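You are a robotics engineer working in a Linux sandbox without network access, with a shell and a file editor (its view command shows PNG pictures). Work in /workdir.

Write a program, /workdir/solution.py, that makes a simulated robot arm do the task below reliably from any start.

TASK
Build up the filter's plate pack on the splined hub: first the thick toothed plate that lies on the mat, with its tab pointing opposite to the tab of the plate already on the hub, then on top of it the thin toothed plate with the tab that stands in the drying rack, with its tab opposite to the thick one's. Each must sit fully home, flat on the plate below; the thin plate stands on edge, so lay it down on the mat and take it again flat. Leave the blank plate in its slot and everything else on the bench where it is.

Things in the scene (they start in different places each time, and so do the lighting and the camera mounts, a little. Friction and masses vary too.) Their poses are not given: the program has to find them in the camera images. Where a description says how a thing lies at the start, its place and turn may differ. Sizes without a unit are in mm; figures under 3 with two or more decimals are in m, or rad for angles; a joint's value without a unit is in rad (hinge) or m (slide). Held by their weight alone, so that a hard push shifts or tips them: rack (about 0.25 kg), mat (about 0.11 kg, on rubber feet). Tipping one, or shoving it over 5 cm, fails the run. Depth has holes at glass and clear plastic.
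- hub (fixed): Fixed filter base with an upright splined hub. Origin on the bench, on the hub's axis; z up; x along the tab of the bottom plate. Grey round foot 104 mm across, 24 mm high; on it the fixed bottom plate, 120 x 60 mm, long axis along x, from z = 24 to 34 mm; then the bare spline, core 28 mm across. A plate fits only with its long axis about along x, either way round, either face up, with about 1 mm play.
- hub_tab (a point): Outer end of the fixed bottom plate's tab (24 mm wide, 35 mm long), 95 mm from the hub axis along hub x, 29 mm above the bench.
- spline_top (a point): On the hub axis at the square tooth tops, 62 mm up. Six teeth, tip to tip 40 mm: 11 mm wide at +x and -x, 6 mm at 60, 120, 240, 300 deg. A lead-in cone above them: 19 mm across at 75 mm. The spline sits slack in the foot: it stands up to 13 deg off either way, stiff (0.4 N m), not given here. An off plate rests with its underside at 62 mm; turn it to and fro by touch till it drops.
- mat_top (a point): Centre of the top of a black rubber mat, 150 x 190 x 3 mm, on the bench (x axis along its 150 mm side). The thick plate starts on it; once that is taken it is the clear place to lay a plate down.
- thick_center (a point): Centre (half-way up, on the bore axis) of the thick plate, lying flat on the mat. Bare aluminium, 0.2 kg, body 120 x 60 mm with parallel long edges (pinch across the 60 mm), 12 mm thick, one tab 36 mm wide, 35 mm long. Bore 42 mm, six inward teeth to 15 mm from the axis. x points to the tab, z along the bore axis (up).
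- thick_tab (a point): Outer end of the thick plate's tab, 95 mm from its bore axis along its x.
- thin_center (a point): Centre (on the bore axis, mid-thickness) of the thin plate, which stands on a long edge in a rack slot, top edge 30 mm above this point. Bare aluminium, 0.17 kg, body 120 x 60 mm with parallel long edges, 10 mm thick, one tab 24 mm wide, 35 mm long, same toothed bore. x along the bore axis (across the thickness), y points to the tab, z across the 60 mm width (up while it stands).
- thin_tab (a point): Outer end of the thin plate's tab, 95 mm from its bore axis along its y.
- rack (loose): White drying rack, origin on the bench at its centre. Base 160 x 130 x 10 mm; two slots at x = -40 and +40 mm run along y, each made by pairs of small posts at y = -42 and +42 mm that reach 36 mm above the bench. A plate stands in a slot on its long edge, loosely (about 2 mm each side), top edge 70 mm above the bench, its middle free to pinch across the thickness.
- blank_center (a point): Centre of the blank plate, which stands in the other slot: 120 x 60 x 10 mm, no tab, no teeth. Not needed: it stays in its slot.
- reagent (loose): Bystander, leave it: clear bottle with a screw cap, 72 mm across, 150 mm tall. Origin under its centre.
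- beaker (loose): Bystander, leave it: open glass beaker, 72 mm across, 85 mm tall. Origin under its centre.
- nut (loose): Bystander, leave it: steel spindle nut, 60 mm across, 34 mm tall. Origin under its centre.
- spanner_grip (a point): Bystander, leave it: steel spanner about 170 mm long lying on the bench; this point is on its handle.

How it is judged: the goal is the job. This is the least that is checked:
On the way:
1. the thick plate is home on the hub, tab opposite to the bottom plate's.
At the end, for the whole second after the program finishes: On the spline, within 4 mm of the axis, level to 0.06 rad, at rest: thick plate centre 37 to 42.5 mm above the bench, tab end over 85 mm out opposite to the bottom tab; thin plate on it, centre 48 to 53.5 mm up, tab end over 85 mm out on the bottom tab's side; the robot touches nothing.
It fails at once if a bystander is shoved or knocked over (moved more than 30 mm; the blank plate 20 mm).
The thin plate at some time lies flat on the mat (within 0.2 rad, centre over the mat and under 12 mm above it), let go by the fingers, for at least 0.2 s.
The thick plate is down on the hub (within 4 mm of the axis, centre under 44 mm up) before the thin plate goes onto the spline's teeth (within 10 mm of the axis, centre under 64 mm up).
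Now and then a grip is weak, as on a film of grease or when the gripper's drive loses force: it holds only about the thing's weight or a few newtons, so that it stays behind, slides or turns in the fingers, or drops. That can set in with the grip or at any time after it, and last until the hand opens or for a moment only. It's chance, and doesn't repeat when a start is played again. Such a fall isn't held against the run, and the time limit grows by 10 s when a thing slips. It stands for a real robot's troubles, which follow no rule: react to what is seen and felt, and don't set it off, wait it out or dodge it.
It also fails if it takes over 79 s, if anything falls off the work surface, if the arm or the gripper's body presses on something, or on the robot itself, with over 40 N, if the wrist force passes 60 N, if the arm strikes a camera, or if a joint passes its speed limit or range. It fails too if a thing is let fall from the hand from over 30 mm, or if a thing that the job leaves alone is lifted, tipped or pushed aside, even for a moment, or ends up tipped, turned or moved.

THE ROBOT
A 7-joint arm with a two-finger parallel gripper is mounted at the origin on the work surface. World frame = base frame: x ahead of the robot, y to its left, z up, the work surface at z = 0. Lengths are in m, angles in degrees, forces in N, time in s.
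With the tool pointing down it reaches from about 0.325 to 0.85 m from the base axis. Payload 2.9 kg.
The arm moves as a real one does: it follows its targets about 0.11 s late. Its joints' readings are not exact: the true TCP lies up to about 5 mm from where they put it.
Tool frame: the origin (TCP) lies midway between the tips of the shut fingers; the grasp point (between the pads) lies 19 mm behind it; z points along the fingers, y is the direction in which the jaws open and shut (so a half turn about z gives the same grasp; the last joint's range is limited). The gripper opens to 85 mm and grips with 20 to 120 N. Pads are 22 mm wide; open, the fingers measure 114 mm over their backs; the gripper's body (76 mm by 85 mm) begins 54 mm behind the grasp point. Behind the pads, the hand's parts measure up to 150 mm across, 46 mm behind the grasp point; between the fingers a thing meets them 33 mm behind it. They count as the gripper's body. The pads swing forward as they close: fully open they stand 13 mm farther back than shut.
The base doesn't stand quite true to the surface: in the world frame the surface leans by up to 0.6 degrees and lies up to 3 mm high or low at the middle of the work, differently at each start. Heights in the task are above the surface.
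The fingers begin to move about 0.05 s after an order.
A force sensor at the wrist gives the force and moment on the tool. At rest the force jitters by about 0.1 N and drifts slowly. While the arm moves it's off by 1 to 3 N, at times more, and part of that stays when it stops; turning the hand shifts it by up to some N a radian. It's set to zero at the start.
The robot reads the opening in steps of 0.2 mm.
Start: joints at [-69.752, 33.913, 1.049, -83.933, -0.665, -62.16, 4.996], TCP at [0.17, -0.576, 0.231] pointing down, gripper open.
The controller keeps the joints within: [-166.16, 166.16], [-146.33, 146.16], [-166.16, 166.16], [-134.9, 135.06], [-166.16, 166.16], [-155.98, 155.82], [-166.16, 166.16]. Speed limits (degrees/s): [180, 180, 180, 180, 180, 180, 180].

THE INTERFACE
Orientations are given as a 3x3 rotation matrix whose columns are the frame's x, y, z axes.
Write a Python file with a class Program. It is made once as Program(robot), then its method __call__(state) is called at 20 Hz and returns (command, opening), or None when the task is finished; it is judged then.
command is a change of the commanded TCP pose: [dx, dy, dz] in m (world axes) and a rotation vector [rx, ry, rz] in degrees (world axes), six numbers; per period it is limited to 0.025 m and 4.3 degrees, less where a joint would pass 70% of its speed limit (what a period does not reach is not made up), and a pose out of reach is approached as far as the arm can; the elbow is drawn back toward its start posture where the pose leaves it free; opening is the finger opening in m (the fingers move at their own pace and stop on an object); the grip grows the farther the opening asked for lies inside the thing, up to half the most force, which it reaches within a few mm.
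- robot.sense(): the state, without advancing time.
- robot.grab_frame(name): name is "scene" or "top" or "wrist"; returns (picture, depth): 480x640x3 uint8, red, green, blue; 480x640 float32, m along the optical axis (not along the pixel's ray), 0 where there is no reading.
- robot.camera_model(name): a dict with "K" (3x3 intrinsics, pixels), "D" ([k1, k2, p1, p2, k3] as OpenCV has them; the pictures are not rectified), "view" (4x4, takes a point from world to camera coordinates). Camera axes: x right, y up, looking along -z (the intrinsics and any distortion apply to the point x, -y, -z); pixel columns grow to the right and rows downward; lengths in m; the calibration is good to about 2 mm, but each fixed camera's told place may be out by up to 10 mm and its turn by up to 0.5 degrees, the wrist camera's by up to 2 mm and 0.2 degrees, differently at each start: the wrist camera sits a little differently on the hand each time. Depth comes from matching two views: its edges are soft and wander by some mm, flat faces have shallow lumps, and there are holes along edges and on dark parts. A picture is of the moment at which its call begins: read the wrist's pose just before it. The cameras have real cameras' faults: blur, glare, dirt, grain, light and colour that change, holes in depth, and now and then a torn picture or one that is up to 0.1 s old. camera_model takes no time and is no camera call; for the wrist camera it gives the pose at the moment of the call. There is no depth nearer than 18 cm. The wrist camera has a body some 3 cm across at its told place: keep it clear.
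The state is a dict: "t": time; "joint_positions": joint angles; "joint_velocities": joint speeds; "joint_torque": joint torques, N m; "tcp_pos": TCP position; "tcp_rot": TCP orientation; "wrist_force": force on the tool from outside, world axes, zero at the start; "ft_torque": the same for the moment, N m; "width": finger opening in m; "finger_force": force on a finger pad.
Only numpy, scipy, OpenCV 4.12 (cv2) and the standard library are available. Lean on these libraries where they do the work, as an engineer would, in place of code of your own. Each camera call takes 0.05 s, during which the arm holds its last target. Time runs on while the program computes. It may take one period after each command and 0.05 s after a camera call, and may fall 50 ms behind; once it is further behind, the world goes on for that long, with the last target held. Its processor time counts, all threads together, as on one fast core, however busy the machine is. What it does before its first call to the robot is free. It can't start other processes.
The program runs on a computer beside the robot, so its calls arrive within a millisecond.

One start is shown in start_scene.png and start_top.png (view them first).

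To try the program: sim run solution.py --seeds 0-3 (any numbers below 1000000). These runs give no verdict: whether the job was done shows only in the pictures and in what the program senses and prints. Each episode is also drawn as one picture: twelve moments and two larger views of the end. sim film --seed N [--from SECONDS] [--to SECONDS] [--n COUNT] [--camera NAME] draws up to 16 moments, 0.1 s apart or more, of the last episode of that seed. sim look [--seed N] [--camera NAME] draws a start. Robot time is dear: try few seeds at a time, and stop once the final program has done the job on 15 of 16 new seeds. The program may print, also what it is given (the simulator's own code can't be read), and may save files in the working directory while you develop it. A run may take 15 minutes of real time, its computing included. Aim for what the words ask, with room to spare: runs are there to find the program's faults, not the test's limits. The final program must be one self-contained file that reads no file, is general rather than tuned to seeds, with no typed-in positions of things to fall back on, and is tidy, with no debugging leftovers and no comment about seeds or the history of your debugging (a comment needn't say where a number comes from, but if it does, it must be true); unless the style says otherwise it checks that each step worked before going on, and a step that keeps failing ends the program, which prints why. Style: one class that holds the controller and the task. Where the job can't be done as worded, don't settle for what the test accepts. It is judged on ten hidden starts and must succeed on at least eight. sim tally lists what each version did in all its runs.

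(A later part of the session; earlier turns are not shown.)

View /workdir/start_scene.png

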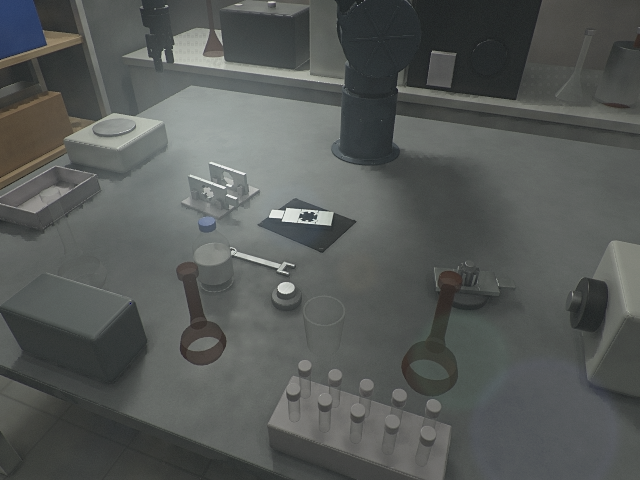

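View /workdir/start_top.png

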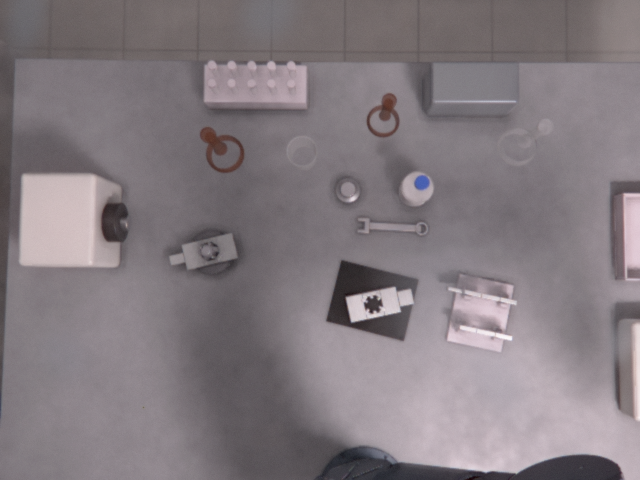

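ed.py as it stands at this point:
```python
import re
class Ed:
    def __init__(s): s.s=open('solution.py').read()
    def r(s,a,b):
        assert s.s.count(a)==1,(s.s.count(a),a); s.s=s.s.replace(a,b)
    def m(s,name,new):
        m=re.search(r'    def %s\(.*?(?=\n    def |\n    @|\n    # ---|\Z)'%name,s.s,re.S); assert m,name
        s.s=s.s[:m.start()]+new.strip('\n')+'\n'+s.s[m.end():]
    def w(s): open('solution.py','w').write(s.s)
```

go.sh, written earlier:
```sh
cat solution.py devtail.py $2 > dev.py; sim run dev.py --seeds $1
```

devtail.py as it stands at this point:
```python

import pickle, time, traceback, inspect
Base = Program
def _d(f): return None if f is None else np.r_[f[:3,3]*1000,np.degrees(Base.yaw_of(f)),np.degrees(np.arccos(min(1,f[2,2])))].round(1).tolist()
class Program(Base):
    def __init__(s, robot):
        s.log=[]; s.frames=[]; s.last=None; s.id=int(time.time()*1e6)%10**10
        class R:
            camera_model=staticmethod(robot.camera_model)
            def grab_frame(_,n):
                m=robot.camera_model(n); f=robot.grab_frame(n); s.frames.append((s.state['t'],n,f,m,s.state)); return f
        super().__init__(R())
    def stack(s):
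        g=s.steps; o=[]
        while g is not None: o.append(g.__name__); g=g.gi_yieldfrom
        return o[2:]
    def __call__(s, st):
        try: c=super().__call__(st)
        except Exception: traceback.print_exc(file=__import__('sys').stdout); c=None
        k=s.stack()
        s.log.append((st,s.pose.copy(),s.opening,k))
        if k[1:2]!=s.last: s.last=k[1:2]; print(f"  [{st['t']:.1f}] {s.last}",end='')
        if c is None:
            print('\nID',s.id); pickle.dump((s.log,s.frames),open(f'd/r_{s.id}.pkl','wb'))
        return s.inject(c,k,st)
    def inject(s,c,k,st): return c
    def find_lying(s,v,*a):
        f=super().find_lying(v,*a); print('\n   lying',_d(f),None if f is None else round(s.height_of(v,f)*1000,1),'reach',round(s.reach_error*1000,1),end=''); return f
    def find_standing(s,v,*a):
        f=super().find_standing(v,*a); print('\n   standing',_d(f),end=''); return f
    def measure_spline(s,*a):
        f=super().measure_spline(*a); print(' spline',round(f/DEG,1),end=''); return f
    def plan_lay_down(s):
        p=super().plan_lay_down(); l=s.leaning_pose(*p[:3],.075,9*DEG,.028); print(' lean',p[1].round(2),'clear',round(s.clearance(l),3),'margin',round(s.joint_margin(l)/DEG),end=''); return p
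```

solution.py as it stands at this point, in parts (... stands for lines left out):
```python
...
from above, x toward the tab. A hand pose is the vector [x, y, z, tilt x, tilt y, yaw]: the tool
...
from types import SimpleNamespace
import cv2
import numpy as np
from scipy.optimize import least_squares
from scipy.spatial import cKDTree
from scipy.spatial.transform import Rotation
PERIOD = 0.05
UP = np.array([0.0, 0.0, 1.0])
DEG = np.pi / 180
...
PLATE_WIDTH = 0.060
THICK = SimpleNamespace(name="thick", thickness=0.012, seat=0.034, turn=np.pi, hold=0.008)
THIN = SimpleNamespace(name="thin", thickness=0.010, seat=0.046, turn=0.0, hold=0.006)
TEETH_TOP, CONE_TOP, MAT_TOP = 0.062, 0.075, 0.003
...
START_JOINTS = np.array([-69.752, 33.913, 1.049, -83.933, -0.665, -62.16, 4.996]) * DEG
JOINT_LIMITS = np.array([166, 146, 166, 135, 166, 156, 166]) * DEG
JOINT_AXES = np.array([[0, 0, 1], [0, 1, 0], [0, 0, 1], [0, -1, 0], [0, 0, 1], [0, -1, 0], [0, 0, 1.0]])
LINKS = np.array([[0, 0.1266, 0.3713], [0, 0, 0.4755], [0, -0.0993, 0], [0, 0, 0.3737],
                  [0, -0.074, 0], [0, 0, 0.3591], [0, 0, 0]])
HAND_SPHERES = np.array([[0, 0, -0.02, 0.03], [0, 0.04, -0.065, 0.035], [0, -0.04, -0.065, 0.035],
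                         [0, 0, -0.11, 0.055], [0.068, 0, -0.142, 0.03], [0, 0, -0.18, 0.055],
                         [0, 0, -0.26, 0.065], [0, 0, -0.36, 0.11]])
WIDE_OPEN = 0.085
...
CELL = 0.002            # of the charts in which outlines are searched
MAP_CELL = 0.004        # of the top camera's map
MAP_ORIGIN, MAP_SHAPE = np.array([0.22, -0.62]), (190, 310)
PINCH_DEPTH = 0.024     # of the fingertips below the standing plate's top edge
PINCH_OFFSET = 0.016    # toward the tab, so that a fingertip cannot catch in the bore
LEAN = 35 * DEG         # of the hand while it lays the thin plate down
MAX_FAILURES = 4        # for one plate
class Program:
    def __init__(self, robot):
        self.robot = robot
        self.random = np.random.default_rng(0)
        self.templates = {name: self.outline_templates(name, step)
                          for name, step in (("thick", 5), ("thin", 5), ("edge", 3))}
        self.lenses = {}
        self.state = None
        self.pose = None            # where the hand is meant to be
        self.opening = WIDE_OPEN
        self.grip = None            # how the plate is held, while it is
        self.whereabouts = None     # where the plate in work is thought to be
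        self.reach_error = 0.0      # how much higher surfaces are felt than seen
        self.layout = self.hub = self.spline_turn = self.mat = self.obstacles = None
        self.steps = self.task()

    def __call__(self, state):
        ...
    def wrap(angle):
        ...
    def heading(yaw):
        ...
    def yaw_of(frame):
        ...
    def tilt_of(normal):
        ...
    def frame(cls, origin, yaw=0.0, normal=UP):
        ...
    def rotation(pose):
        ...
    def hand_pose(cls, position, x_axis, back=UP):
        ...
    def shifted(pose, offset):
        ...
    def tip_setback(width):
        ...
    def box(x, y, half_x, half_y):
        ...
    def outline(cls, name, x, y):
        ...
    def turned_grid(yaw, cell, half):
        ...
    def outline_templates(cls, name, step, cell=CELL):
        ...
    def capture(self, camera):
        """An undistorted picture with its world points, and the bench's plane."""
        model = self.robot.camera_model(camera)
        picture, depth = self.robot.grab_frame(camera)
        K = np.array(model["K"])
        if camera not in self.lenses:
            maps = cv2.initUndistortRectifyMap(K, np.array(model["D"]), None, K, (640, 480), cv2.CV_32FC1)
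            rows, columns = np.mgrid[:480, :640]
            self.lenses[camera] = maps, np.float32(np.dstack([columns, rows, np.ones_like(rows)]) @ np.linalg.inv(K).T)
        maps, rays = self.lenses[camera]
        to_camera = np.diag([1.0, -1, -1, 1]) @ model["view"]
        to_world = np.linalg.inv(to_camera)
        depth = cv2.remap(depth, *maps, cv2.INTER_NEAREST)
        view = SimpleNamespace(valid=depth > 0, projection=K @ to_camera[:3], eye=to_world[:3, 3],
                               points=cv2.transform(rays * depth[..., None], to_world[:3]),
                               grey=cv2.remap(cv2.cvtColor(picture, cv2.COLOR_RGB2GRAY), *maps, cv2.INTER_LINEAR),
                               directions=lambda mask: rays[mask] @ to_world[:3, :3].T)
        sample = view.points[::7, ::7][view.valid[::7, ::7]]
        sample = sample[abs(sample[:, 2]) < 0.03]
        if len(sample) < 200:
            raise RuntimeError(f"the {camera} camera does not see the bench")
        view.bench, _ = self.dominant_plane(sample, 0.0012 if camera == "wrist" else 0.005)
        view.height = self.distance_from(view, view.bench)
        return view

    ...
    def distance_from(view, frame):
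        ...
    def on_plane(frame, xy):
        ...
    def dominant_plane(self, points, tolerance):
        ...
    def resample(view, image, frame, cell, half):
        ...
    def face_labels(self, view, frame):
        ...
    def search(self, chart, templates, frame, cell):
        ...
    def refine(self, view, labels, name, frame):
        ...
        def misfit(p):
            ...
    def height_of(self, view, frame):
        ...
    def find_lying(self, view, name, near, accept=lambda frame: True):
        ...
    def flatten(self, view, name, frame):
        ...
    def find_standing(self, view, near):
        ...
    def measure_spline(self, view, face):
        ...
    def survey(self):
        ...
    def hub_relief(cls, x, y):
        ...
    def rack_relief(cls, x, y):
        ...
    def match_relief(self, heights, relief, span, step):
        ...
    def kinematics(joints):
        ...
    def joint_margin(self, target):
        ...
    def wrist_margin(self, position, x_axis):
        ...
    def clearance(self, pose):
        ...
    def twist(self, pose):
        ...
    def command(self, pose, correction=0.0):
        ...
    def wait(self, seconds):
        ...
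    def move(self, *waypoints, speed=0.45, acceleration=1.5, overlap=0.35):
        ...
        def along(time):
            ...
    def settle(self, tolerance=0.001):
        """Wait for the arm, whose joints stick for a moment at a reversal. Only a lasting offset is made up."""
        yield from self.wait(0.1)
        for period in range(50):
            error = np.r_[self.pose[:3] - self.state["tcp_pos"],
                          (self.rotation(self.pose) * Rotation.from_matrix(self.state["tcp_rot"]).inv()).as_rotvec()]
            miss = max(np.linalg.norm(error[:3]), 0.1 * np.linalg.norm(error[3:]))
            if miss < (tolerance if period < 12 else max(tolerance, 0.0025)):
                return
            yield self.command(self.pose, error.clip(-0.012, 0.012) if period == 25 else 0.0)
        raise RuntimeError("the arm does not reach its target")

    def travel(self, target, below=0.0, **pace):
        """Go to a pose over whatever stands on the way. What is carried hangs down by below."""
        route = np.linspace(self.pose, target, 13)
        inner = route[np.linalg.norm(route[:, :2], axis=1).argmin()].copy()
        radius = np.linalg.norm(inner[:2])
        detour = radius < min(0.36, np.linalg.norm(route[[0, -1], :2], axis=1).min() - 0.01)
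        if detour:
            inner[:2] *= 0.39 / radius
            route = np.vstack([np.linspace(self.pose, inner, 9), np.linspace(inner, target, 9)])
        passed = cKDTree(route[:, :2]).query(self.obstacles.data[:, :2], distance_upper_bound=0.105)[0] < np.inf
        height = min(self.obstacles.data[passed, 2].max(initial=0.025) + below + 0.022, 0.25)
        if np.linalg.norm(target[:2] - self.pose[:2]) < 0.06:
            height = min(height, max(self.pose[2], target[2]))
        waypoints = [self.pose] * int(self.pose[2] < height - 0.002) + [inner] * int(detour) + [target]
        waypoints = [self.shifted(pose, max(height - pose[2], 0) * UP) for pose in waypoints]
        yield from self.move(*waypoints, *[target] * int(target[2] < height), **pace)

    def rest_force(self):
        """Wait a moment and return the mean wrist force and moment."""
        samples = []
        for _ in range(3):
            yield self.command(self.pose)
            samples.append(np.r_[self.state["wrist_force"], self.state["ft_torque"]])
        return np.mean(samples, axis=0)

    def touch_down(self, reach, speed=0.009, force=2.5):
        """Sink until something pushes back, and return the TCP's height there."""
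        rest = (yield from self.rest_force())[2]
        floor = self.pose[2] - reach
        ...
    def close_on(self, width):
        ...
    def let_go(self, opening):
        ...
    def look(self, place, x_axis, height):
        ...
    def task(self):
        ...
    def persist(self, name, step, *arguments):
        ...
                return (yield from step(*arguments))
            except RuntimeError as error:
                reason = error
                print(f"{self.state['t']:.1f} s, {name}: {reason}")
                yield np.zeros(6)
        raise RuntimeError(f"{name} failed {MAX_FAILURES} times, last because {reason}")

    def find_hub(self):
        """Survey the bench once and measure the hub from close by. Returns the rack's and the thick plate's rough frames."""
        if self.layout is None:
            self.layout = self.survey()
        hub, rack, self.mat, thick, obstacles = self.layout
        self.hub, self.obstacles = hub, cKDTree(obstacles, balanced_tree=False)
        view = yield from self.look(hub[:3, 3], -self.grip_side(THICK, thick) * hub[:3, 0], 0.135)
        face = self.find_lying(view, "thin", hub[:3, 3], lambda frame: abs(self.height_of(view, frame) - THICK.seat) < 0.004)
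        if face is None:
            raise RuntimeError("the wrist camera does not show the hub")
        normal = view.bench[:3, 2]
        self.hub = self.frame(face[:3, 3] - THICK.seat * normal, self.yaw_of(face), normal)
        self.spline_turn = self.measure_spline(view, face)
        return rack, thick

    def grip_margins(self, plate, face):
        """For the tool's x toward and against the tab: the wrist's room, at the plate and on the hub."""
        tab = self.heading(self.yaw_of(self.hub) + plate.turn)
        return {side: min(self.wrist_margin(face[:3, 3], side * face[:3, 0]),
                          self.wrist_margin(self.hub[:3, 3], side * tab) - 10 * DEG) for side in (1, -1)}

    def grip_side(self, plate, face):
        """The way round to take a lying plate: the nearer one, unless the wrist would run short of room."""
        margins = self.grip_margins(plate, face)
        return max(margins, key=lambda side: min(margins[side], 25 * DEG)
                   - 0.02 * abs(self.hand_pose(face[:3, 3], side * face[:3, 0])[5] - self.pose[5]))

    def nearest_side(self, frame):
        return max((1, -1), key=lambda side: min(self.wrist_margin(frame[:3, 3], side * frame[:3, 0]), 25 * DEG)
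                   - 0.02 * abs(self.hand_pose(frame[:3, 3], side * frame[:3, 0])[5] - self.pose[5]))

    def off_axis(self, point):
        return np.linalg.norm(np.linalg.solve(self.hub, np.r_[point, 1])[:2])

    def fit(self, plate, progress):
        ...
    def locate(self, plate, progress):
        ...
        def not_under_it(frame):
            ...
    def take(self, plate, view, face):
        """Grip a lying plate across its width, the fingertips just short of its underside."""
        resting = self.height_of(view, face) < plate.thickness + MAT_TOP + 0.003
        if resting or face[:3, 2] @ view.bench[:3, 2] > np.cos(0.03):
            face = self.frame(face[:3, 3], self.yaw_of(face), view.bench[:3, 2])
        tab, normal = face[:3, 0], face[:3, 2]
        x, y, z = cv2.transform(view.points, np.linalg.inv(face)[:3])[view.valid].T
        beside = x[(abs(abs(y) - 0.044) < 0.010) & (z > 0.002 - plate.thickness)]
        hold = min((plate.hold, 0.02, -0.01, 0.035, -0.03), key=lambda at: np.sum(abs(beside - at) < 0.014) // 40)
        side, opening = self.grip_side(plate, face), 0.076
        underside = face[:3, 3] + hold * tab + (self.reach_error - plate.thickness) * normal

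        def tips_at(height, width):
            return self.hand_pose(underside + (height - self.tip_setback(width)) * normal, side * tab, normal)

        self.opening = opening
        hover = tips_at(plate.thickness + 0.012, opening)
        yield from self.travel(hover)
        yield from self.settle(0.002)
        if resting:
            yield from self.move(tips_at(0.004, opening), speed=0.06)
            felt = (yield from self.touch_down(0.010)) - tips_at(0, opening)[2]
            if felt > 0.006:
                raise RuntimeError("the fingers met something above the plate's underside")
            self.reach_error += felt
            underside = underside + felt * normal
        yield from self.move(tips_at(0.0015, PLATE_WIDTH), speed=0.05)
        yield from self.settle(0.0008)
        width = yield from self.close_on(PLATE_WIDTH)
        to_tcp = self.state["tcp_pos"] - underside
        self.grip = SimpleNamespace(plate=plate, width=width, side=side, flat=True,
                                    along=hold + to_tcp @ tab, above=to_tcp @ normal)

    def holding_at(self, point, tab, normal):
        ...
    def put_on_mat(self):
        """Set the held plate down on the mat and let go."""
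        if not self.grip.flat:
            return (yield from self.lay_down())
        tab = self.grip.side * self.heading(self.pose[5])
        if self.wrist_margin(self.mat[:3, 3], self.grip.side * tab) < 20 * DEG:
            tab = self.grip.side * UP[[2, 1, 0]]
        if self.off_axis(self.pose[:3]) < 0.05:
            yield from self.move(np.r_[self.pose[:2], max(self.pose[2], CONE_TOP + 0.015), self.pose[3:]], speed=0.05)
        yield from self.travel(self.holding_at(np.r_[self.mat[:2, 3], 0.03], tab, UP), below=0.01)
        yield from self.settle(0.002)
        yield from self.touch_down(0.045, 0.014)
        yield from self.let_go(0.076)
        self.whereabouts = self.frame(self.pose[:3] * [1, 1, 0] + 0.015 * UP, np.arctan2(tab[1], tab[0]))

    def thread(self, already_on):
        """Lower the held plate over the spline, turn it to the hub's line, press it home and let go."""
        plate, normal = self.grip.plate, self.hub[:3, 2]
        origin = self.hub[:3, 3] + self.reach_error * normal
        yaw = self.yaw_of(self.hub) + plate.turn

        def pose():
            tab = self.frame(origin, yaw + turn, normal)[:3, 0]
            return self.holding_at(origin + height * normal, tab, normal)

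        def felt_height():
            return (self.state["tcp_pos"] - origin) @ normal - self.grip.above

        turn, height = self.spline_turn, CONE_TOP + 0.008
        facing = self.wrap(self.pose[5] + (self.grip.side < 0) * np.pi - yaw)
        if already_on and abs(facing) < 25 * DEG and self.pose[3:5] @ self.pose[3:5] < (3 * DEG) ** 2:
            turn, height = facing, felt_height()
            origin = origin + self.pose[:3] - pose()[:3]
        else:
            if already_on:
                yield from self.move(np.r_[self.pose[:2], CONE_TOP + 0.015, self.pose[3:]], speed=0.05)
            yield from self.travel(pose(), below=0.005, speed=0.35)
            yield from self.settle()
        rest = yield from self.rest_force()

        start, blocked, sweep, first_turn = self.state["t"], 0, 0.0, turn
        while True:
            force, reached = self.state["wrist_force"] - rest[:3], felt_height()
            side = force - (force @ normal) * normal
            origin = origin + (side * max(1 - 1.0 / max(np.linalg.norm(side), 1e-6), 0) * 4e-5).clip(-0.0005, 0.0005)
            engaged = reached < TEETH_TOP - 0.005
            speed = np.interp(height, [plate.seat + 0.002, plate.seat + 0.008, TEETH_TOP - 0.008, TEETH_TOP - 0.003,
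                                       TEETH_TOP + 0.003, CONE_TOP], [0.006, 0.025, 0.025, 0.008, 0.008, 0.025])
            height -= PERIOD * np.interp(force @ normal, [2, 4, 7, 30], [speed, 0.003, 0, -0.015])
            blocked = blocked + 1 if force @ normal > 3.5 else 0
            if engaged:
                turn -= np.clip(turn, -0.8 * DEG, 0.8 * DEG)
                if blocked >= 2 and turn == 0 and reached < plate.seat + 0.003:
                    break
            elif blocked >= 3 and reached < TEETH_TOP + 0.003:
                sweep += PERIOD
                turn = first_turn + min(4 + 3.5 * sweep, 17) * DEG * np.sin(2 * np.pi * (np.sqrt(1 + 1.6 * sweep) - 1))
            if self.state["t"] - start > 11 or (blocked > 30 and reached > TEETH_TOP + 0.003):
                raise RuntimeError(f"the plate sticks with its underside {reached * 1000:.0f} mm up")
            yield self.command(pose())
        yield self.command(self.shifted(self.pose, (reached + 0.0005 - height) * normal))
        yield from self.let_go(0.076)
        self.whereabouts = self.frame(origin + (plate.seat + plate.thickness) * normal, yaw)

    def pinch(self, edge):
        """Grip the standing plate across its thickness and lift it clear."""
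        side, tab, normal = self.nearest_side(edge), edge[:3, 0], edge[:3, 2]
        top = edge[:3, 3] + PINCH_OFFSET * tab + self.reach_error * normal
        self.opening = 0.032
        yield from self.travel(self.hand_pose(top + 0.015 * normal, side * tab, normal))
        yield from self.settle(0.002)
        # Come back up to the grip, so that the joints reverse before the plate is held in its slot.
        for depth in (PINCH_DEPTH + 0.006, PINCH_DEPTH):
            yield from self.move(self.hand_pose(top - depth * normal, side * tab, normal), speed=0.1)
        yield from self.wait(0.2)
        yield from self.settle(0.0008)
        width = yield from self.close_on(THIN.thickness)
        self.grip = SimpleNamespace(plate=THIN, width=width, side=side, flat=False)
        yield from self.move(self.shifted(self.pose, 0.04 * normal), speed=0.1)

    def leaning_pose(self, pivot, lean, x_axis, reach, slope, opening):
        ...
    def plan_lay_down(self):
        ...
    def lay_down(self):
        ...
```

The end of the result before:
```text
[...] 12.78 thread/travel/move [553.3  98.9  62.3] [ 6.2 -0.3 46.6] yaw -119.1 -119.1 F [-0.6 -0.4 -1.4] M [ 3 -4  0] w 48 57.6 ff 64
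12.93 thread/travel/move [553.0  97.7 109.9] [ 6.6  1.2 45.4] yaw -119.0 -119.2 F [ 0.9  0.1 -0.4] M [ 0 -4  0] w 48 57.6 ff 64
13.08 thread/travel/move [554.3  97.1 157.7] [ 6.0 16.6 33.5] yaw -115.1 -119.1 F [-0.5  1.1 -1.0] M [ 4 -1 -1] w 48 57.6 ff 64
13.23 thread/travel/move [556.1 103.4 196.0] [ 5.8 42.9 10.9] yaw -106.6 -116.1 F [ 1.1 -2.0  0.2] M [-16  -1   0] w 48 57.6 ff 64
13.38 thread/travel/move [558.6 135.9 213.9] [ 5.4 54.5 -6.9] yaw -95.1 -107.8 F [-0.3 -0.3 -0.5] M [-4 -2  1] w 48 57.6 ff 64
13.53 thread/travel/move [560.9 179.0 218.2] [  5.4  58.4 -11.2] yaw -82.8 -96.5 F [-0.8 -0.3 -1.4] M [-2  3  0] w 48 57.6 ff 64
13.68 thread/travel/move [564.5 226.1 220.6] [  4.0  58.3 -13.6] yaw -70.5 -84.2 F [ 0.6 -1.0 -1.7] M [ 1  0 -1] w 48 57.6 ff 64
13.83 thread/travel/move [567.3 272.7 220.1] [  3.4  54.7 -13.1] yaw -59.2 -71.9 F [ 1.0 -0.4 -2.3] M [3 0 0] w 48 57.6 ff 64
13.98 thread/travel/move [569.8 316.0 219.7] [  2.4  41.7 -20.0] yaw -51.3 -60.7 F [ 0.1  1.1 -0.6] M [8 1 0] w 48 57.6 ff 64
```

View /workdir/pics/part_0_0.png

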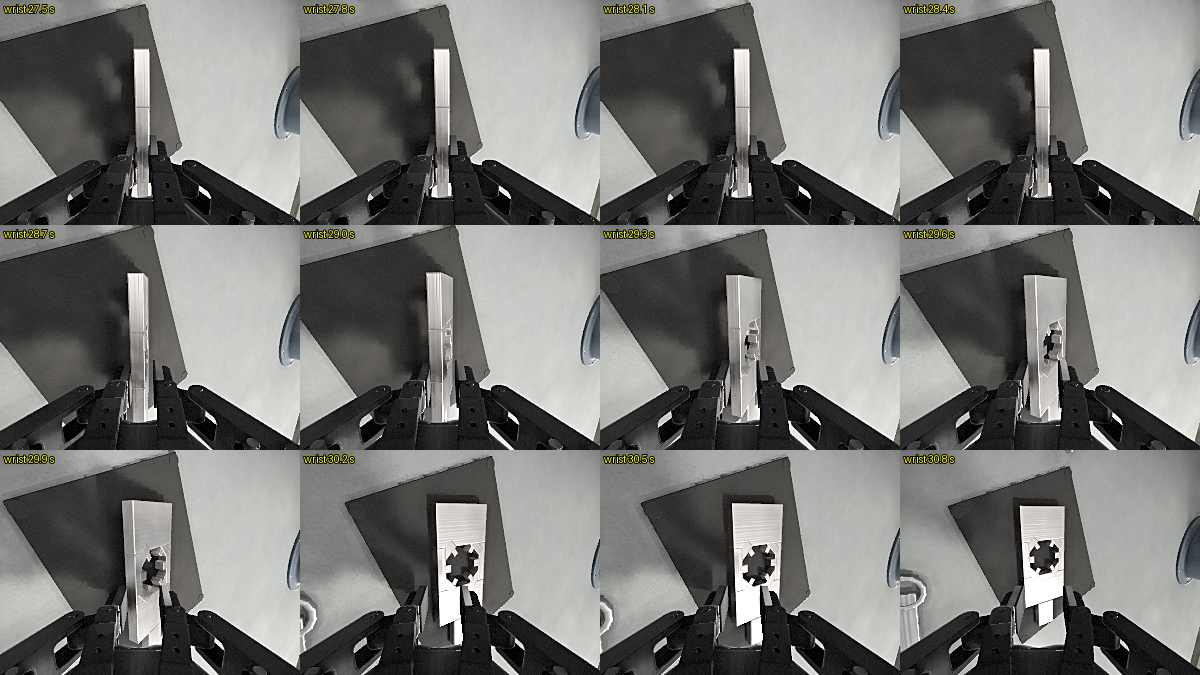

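```bash
cd /workdir; python3 - <<'E'
from ed import Ed
e=Ed()
e.r('''        self.reach_error = 0.0      # how much higher surfaces are felt than seen
''','''        self.camera_error = np.zeros(3)     # of the wrist camera's told place, in the tool frame
        self.touched = False        # whether its z has been found by touch
''')
e.r('''        to_camera = np.diag([1.0, -1, -1, 1]) @ model["view"]
''','''        to_camera = np.diag([1.0, -1, -1, 1]) @ model["view"]
        if camera == "wrist":
            to_camera = to_camera @ self.frame(self.state["tcp_rot"] @ self.camera_error)
''')
e.r('''            yield self.command(self.pose, error.clip(-0.012, 0.012) if period == 25 else 0.0)''','''            free = np.linalg.norm(self.state["wrist_force"]) < 6
            yield self.command(self.pose, error.clip(-0.012, 0.012) if period == 25 and free else 0.0)''')
e.r("Only a lasting offset is made up.","A lasting offset is made up.")
e.m('find_hub','''
    def find_hub(self):
        """Survey the bench once and measure the hub from close by. Returns the rack's and the thick plate's rough frames.

        The hub is seen twice, a quarter turn apart: what turns with the hand is the camera's own error.
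        """
        if self.layout is None:
            self.layout = self.survey()
        hub, rack, self.mat, thick, obstacles = self.layout
        self.hub, self.obstacles = hub, cKDTree(obstacles, balanced_tree=False)
        self.camera_error = np.zeros(3)
        along = -self.grip_side(THICK, thick) * hub[:3, 0]
        across = max(hub[:3, 1], -hub[:3, 1], key=lambda x_axis: self.wrist_margin(hub[:3, 3], x_axis))
        seen, rotations = [], []
        for x_axis in (across, along):
            view = yield from self.look(hub[:3, 3], x_axis, 0.135)
            face = self.find_lying(view, "thin", hub[:3, 3], lambda frame: abs(self.height_of(view, frame) - THICK.seat) < 0.004)
            if face is None:
                raise RuntimeError("the wrist camera does not show the hub")
            seen.append(face[:2, 3])
            rotations.append(self.state["tcp_rot"][:, :2])
        error = np.linalg.solve((rotations[1] - rotations[0])[:2], seen[1] - seen[0])
        if np.linalg.norm(error) > 0.007:
            raise RuntimeError("the two views of the hub disagree")
        normal = view.bench[:3, 2]
        self.camera_error[:2] = error
        self.hub = self.frame(face[:3, 3] - rotations[1] @ error - THICK.seat * normal, self.yaw_of(face), normal)
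        self.spline_turn = self.measure_spline(view, face)
        return rack, thick
''')
e.r("(self.reach_error - plate.thickness) * normal","-plate.thickness * normal")
e.r("hold * tab + -plate","hold * tab - plate")
e.r('''        hover = tips_at(plate.thickness + 0.012, opening)
        yield from self.travel(hover)
        yield from self.settle(0.002)
        if resting:
            yield from self.move(tips_at(0.004, opening), speed=0.06)
            felt = (yield from self.touch_down(0.010)) - tips_at(0, opening)[2]
            if felt > 0.006:
                raise RuntimeError("the fingers met something above the plate's underside")
            self.reach_error += felt
            underside = underside + felt * normal
        yield from self.move(tips_at(0.0015, PLATE_WIDTH), speed=0.05)
''','''        yield from self.travel(tips_at(plate.thickness + 0.012, opening))
        yield from self.settle(0.002)
        if resting and not self.touched:
            yield from self.move(tips_at(0.005, opening), speed=0.06)
            felt = (yield from self.touch_down(0.010)) - tips_at(0, opening)[2]
            yield from self.move(tips_at(felt + 0.016, opening))
            yield from self.wait(0.1)
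            if felt > 0.0045:
                raise RuntimeError("the fingers met something above the plate's underside")
            self.camera_error[2], self.touched = felt, True
            self.hub[:3, 3] += felt * normal
            underside = underside + felt * normal
        yield from self.move(tips_at(0.0015, PLATE_WIDTH), speed=0.05)
''')
e.r("origin = self.hub[:3, 3] + self.reach_error * normal","origin = self.hub[:3, 3]")
e.r(" + self.reach_error * normal","")
a=e.s.index("        start, blocked, sweep"); b=e.s.index("        yield from self.let_go(0.076)\n        self.whereabouts = self.frame(origin")
e.s=e.s[:a]+'''        # Once on the teeth, turn a little past the hub's line and back: that takes the spline along and frees the flanks.
        turns = [-np.sign(turn) * 3 * DEG, 0.0] if abs(turn) > 3 * DEG else [0.0]
        start, blocked, sweep, first_turn = self.state["t"], 0, 0.0, turn
        while True:
            force, reached = self.state["wrist_force"] - rest, felt_height()
            push = force @ normal
            side = force - push * normal
            origin = origin + (side * (1 - 1 / max(np.linalg.norm(side), 1)) * 4e-5).clip(-0.0005, 0.0005)
            speed = np.interp(height, [plate.seat + 0.002, plate.seat + 0.008, TEETH_TOP - 0.008, TEETH_TOP - 0.003,
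                                       TEETH_TOP + 0.003, CONE_TOP], [0.006, 0.025, 0.025, 0.010, 0.010, 0.025])
            blocked = blocked + 1 if push > 3.5 else 0
            if reached < TEETH_TOP - 0.005:
                if turns:
                    turn += np.clip(turns[0] - turn, -1.2 * DEG, 1.2 * DEG)
                    turns = turns[1:] if abs(turns[0] - turn) < 1e-6 else turns
                    speed *= height > plate.seat + 0.004
                elif reached < plate.seat + (0.002 if push > 5 else -0.002):
                    break
                height -= PERIOD * np.interp(push, [7, 14, 35], [speed, 0, -0.015])
            else:
                height -= PERIOD * np.interp(push, [2, 4, 7, 30], [speed, 0.003, 0, -0.015])
                if blocked >= 4 and reached < TEETH_TOP + 0.003:
                    sweep += PERIOD
                    turn = first_turn + min(4 + 3.5 * sweep, 17) * DEG * np.sin(2 * np.pi * (np.sqrt(1 + 1.6 * sweep) - 1))
            if self.state["t"] - start > 10 or (blocked > 30 and reached > TEETH_TOP + 0.003):
                raise RuntimeError(f"the plate sticks with its underside {reached * 1000:.0f} mm up")
            yield self.command(pose())
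        yield self.command(self.shifted(self.pose, (reached + 0.0005 - height) * normal))
'''+e.s[b:]
e.r("Wait a moment and return the mean wrist force and moment.","Wait a moment and return the mean wrist force.")
e.r('''samples.append(np.r_[self.state["wrist_force"], self.state["ft_torque"]])''','''samples.append(self.state["wrist_force"])''')
e.m('travel','''
    def travel(self, target, below=0.0, **pace):
        """Go to a pose, over or round whatever stands on the way. What is carried hangs down by below."""
        middle = (self.pose + target) / 2
        radius = np.linalg.norm(middle[:2])
        near = np.linalg.norm(target[:2] - self.pose[:2]) < 0.06
        least = min(0.36, np.linalg.norm(self.pose[:2]), np.linalg.norm(target[:2])) - 0.015
        routes = []
        for bow in (0.0,) if near else (0.0, -0.04, -0.08, 0.05, 0.1, 0.2):
            via = np.r_[middle[:2] * (1 + bow / radius), middle[2:]]
            track = np.vstack([np.linspace(self.pose, via, 9), np.linspace(via, target, 9)])[:, :2]
            passed = cKDTree(track).query(self.obstacles.data[:, :2], distance_upper_bound=0.105)[0] < np.inf
            height = min(self.obstacles.data[passed, 2].max(initial=0.025) + below + 0.022, 0.25)
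            cost = height + 0.5 * abs(bow) + 10 * max(least - np.linalg.norm(track, axis=1).min(), 0)
            routes.append((cost, height, [via] if bow else []))
            if cost < 0.105 + below:
                break
        _, height, vias = min(routes, key=lambda route: route[0])
        if near:
            height = min(height, max(self.pose[2], target[2]))
        waypoints = [self.pose] * int(self.pose[2] < height - 0.002) + vias + [target]
        waypoints = [self.shifted(pose, max(height - pose[2], 0) * UP) for pose in waypoints]
        yield from self.move(*waypoints, *[target] * int(target[2] < height), **pace)
''')
e.w()
E
sed -i "s/'reach',round(s.reach_error\*1000,1)/'cam',(s.camera_error*1000).round(1)/" devtail.py; sh go.sh 1-6; sim tally | tail -2
```

```text
seed 1: stopped at 89.00 s: out of time (89.0 s, 0.92 s of it while the program computed)
  peaks (forces smoothed over 0.04 s; joint_speed as a share of its limit): {'wrist_N': 32.48, 'joint_speed': 0.42}
  printed:
      [0.0] ['look']
       lying [562.1, 373.6, 32.1, 125.6, 0.5] 34.0 cam [0. 0. 0.]
       lying [567.5, 375.1, 32.5, 125.6, 0.5] 34.0 cam [0. 0. 0.] spline 6.1  [6.7] ['locate']
       lying [559.8, 105.6, 14.6, -119.1, 0.5] 15.3 cam [-2.  -3.4  0. ]  [9.2] ['take']  [13.7] ['thread']14.0 s, fitting the thick plate: the hand ran into something
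      [14.0] []  [14.0] ['put_on_mat']  [19.1] ['locate']
       lying [540.5, 121.6, 14.8, -119.1, 0.5] 15.3 cam [-2.  -3.4  0.2]  [21.5] ['take']  [25.5] ['thread']38.3 s, fitting the thick plate: the plate sticks with its underside 39 mm up
      [38.3] []  [38.4] ['put_on_mat']38.9 s, fitting the thick plate: the hand ran into something
      [38.9] []  [39.0] ['put_on_mat']  [45.0] ['locate']
       lying [540.0, 120.3, 14.8, -54.5, 0.4] 15.4 cam [-2.  -3.4  0.2]  [47.0] ['take']  [50.3] ['thread']  [58.2] ['locate']
       lying [565.3, 372.4, 44.5, -53.8, 0.5] 45.9 cam [-2.  -3.4  0.2] spline 4.1
       standing [511.5, -399.7, 69.9, 81.2, 0.5]  [62.6] ['pinch'] lean [ 0.71 -0.71  0.  ] clear 0.039 margin 36  [67.0] ['lay_down']  [75.0] ['locate']
       lying [532.1, 115.5, 12.4, 44.3, 0.8] 13.3 cam [-2.  -3.4  0.2]  [78.6] ['take']  [81.6] ['thread']  [88.1] ['locate']
seed 2: ran (47.26 s, 0.86 s of it while the program computed)
  peaks (forces smoothed over 0.04 s; joint_speed as a share of its limit): {'wrist_N': 20.25, 'joint_speed': 0.45}
  printed:
      [0.0] ['look']
       lying [452.7, -418.8, 27.1, 56.6, 0.3] 34.0 cam [0. 0. 0.]
       lying [457.1, -419.2, 27.6, 56.7, 0.4] 34.0 cam [0. 0. 0.] spline -6.6  [4.5] ['locate']
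       lying [436.4, 63.5, 12.6, -55.7, 0.2] 15.4 cam [-2.9 -1.1  0. ]  [6.7] ['take']  [10.9] ['thread']  [18.3] ['locate']
       lying [454.6, -421.5, 40.8, -124.2, 0.4] 46.0 cam [-2.9 -1.1  1.5] spline -3.9
       standing [546.0, 333.6, 69.6, 65.7, 0.3]  [23.2] ['pinch'] lean [ 0.87 -0.5   0.  ] clear 0.044 margin 45  [27.2] ['lay_down']  [34.4] ['locate']
       lying [433.0, 54.8, 12.0, 59.8, 0.2] 13.4 cam [-2.9 -1.1  1.5]  [35.6] ['take']  [38.1] ['thread']  [44.5] ['locate']
       lying [455.0, -421.5, 50.7, 56.7, 0.2] 56.1 cam [-2.9 -1.1  1.5] spline -3.9Both plates are home.
      [45.8] []
    ID 115138912
seed 3: ran (56.67 s, 0.97 s of it while the program computed)
  peaks (forces smoothed over 0.04 s; joint_speed as a share of its limit): {'wrist_N': 27.95, 'joint_speed': 0.49}
  printed:
      [0.0] ['look']
       lying [381.1, 262.5, 29.3, 95.8, 0.4] 34.0 cam [0. 0. 0.]
       lying [384.8, 262.9, 29.7, 96.0, 0.7] 34.0 cam [0. 0. 0.] spline -9.2  [5.8] ['locate']
       lying [523.6, 24.9, 11.6, -90.2, 0.5] 15.4 cam [-1.7 -2.   0. ]  [7.5] ['take']  [11.9] ['thread']12.1 s, fitting the thick plate: the hand ran into something
      [12.1] []  [12.2] ['put_on_mat']  [17.4] ['locate']
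       lying [527.7, 2.5, 11.4, -90.3, 0.6] 15.3 cam [-1.7 -2.   0.1]  [19.4] ['take']  [22.2] ['thread']  [28.6] ['locate']
       lying [382.5, 260.8, 41.7, -84.3, 0.6] 46.0 cam [-1.7 -2.   0.1] spline -4.1
       standing [377.4, -214.0, 64.3, 67.3, 0.6]  [32.3] ['pinch'] lean [ 0.87 -0.5   0.  ] clear 0.039 margin 24  [36.2] ['lay_down']  [43.3] ['locate']
       lying [519.6, -5.4, 9.4, 59.6, 0.6] 13.4 cam [-1.7 -2.   0.1]  [44.5] ['take']  [47.4] ['thread']  [53.9] ['locate']
       lying [382.9, 260.4, 51.6, 95.4, 0.7] 56.0 cam [-1.7 -2.   0.1] spline -4.2Both plates are home.
      [55.2] []
    ID 115173490
seed 4: ran (45.67 s, 0.87 s of it while the program computed)
  peaks (forces smoothed over 0.04 s; joint_speed as a share of its limit): {'wrist_N': 19.14, 'joint_speed': 0.58}
  printed:
      [0.0] ['look']
       lying [525.5, -226.7, 34.2, 56.0, 0.6] 34.1 cam [0. 0. 0.]
       lying [528.0, -228.6, 34.6, 55.9, 0.4] 34.1 cam [0. 0. 0.] spline 11.6  [4.9] ['locate']
       lying [623.5, 31.7, 14.3, -50.5, 0.4] 15.4 cam [-1.4 -1.8  0. ]  [6.6] ['take']  [10.7] ['thread']  [17.2] ['locate']
       lying [526.4, -228.5, 49.1, -123.6, 0.4] 46.0 cam [-1.4 -1.8  2.8] spline 3.7
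       standing [555.8, 392.4, 71.2, 106.0, 0.4]  [21.2] ['pinch'] lean [-0.5   0.87  0.  ] clear 0.042 margin 22  [25.4] ['lay_down']  [32.1] ['locate']
       lying [609.9, 9.5, 15.4, -146.9, 0.6] 13.4 cam [-1.4 -1.8  2.8]  [33.3] ['take']  [35.8] ['thread']  [42.9] ['locate']
       lying [525.6, -229.1, 59.2, 56.1, 0.4] 56.0 cam [-1.4 -1.8  2.8] spline 3.5Both plates are home.
      [44.2] []
    ID 115205094
seed 5: ran (51.27 s, 0.97 s of it while the program computed)
  peaks (forces smoothed over 0.04 s; joint_speed as a share of its limit): {'wrist_N': 19.14, 'joint_speed': 0.5}
  printed:
      [0.0] ['look']
       lying [530.6, 281.0, 31.5, 72.2, 0.3] 34.1 cam [0. 0. 0.]
       lying [529.7, 280.3, 31.3, 72.5, 0.3] 34.1 cam [0. 0. 0.] spline -6.4  [6.4] ['locate']
       lying [479.6, 93.7, 11.6, -86.3, 0.3] 15.4 cam [-0.2 -0.8  0. ]  [7.9] ['take']  [11.9] ['thread']  [17.8] ['locate']
       lying [531.1, 279.8, 46.1, -108.0, 0.2] 46.0 cam [-0.2 -0.8  2.5] spline -4.7
       standing [555.1, -366.2, 64.0, 76.9, 0.5]  [21.9] ['pinch'] lean [ 0.97 -0.26  0.  ] clear 0.036 margin 53  [25.9] ['lay_down']  [33.6] ['locate']
       lying [464.8, 60.6, 12.1, 74.4, 0.2] 13.4 cam [-0.2 -0.8  2.5]  [34.8] ['take']  [37.9] ['thread']38.4 s, fitting the thin plate: the plate slipped out of the fingers
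      [38.4] []  [38.4] ['locate']
       standing None
       lying [464.7, 60.6, 11.8, 68.4, 0.2] 13.3 cam [-0.2 -0.8  2.5]  [40.3] ['take']  [43.1] ['thread']  [48.5] ['locate']
       lying [531.0, 279.6, 56.1, 72.4, 0.3] 56.1 cam [-0.2 -0.8  2.5] spline -4.4Both plates are home.
      [49.8] []
    ID 164397141
seed 6: ran (29.16 s, 0.66 s of it while the program computed)
  peaks (forces smoothed over 0.04 s; joint_speed as a share of its limit): {'wrist_N': 25.05, 'joint_speed': 0.42}
  printed:
      [0.0] ['look']
       lying [628.4, -247.4, 34.6, 79.4, 0.5] 34.0 cam [0. 0. 0.]
       lying [631.1, -247.5, 35.1, 79.4, 0.5] 34.0 cam [0. 0. 0.] spline -6.0  [5.1] ['locate']
       lying [463.3, 6.1, 18.8, -122.2, 0.5] 15.4 cam [-1.5 -1.1  0. ]  [7.6] ['take']  [11.9] ['thread']12.2 s, fitting the thick plate: the hand ran into something
      [12.2] []  [12.3] ['put_on_mat']15.5 s, fitting the thick plate: the arm does not reach its target
      [15.5] []  [15.6] ['put_on_mat']  [19.6] ['locate']
       lying [447.1, -21.2, 18.3, -122.2, 0.4] 15.4 cam [-1.5 -1.1 -0.5]  [21.7] ['take']  [24.4] ['thread']24.7 s, fitting the thick plate: the hand ran into something
      [24.7] []  [24.8] ['put_on_mat']27.8 s, fitting the thick plate: the arm does not reach its target
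      [27.8] []Stopped: fitting the thick plate failed 4 times, last because the arm does not reach its target
    
    ID 165682920
seed 1 drawn, picture: /workdir/pics/film_27_1.png
seed 2 drawn, picture: /workdir/pics/film_27_2.png
seed 3 drawn, picture: /workdir/pics/film_27_3.png
seed 4 drawn, picture: /workdir/pics/film_27_4.png
seed 5 drawn, picture: /workdir/pics/film_27_5.png
seed 6 drawn, picture: /workdir/pics/film_27_6.png
6 run
version 6, dev.py: 6 runs, on seeds 1-6; peak wrist force 32 N, highest fall 14 mm, largest shift of a thing to be left alone 3 mm
The program as it stands hasn't run.
```

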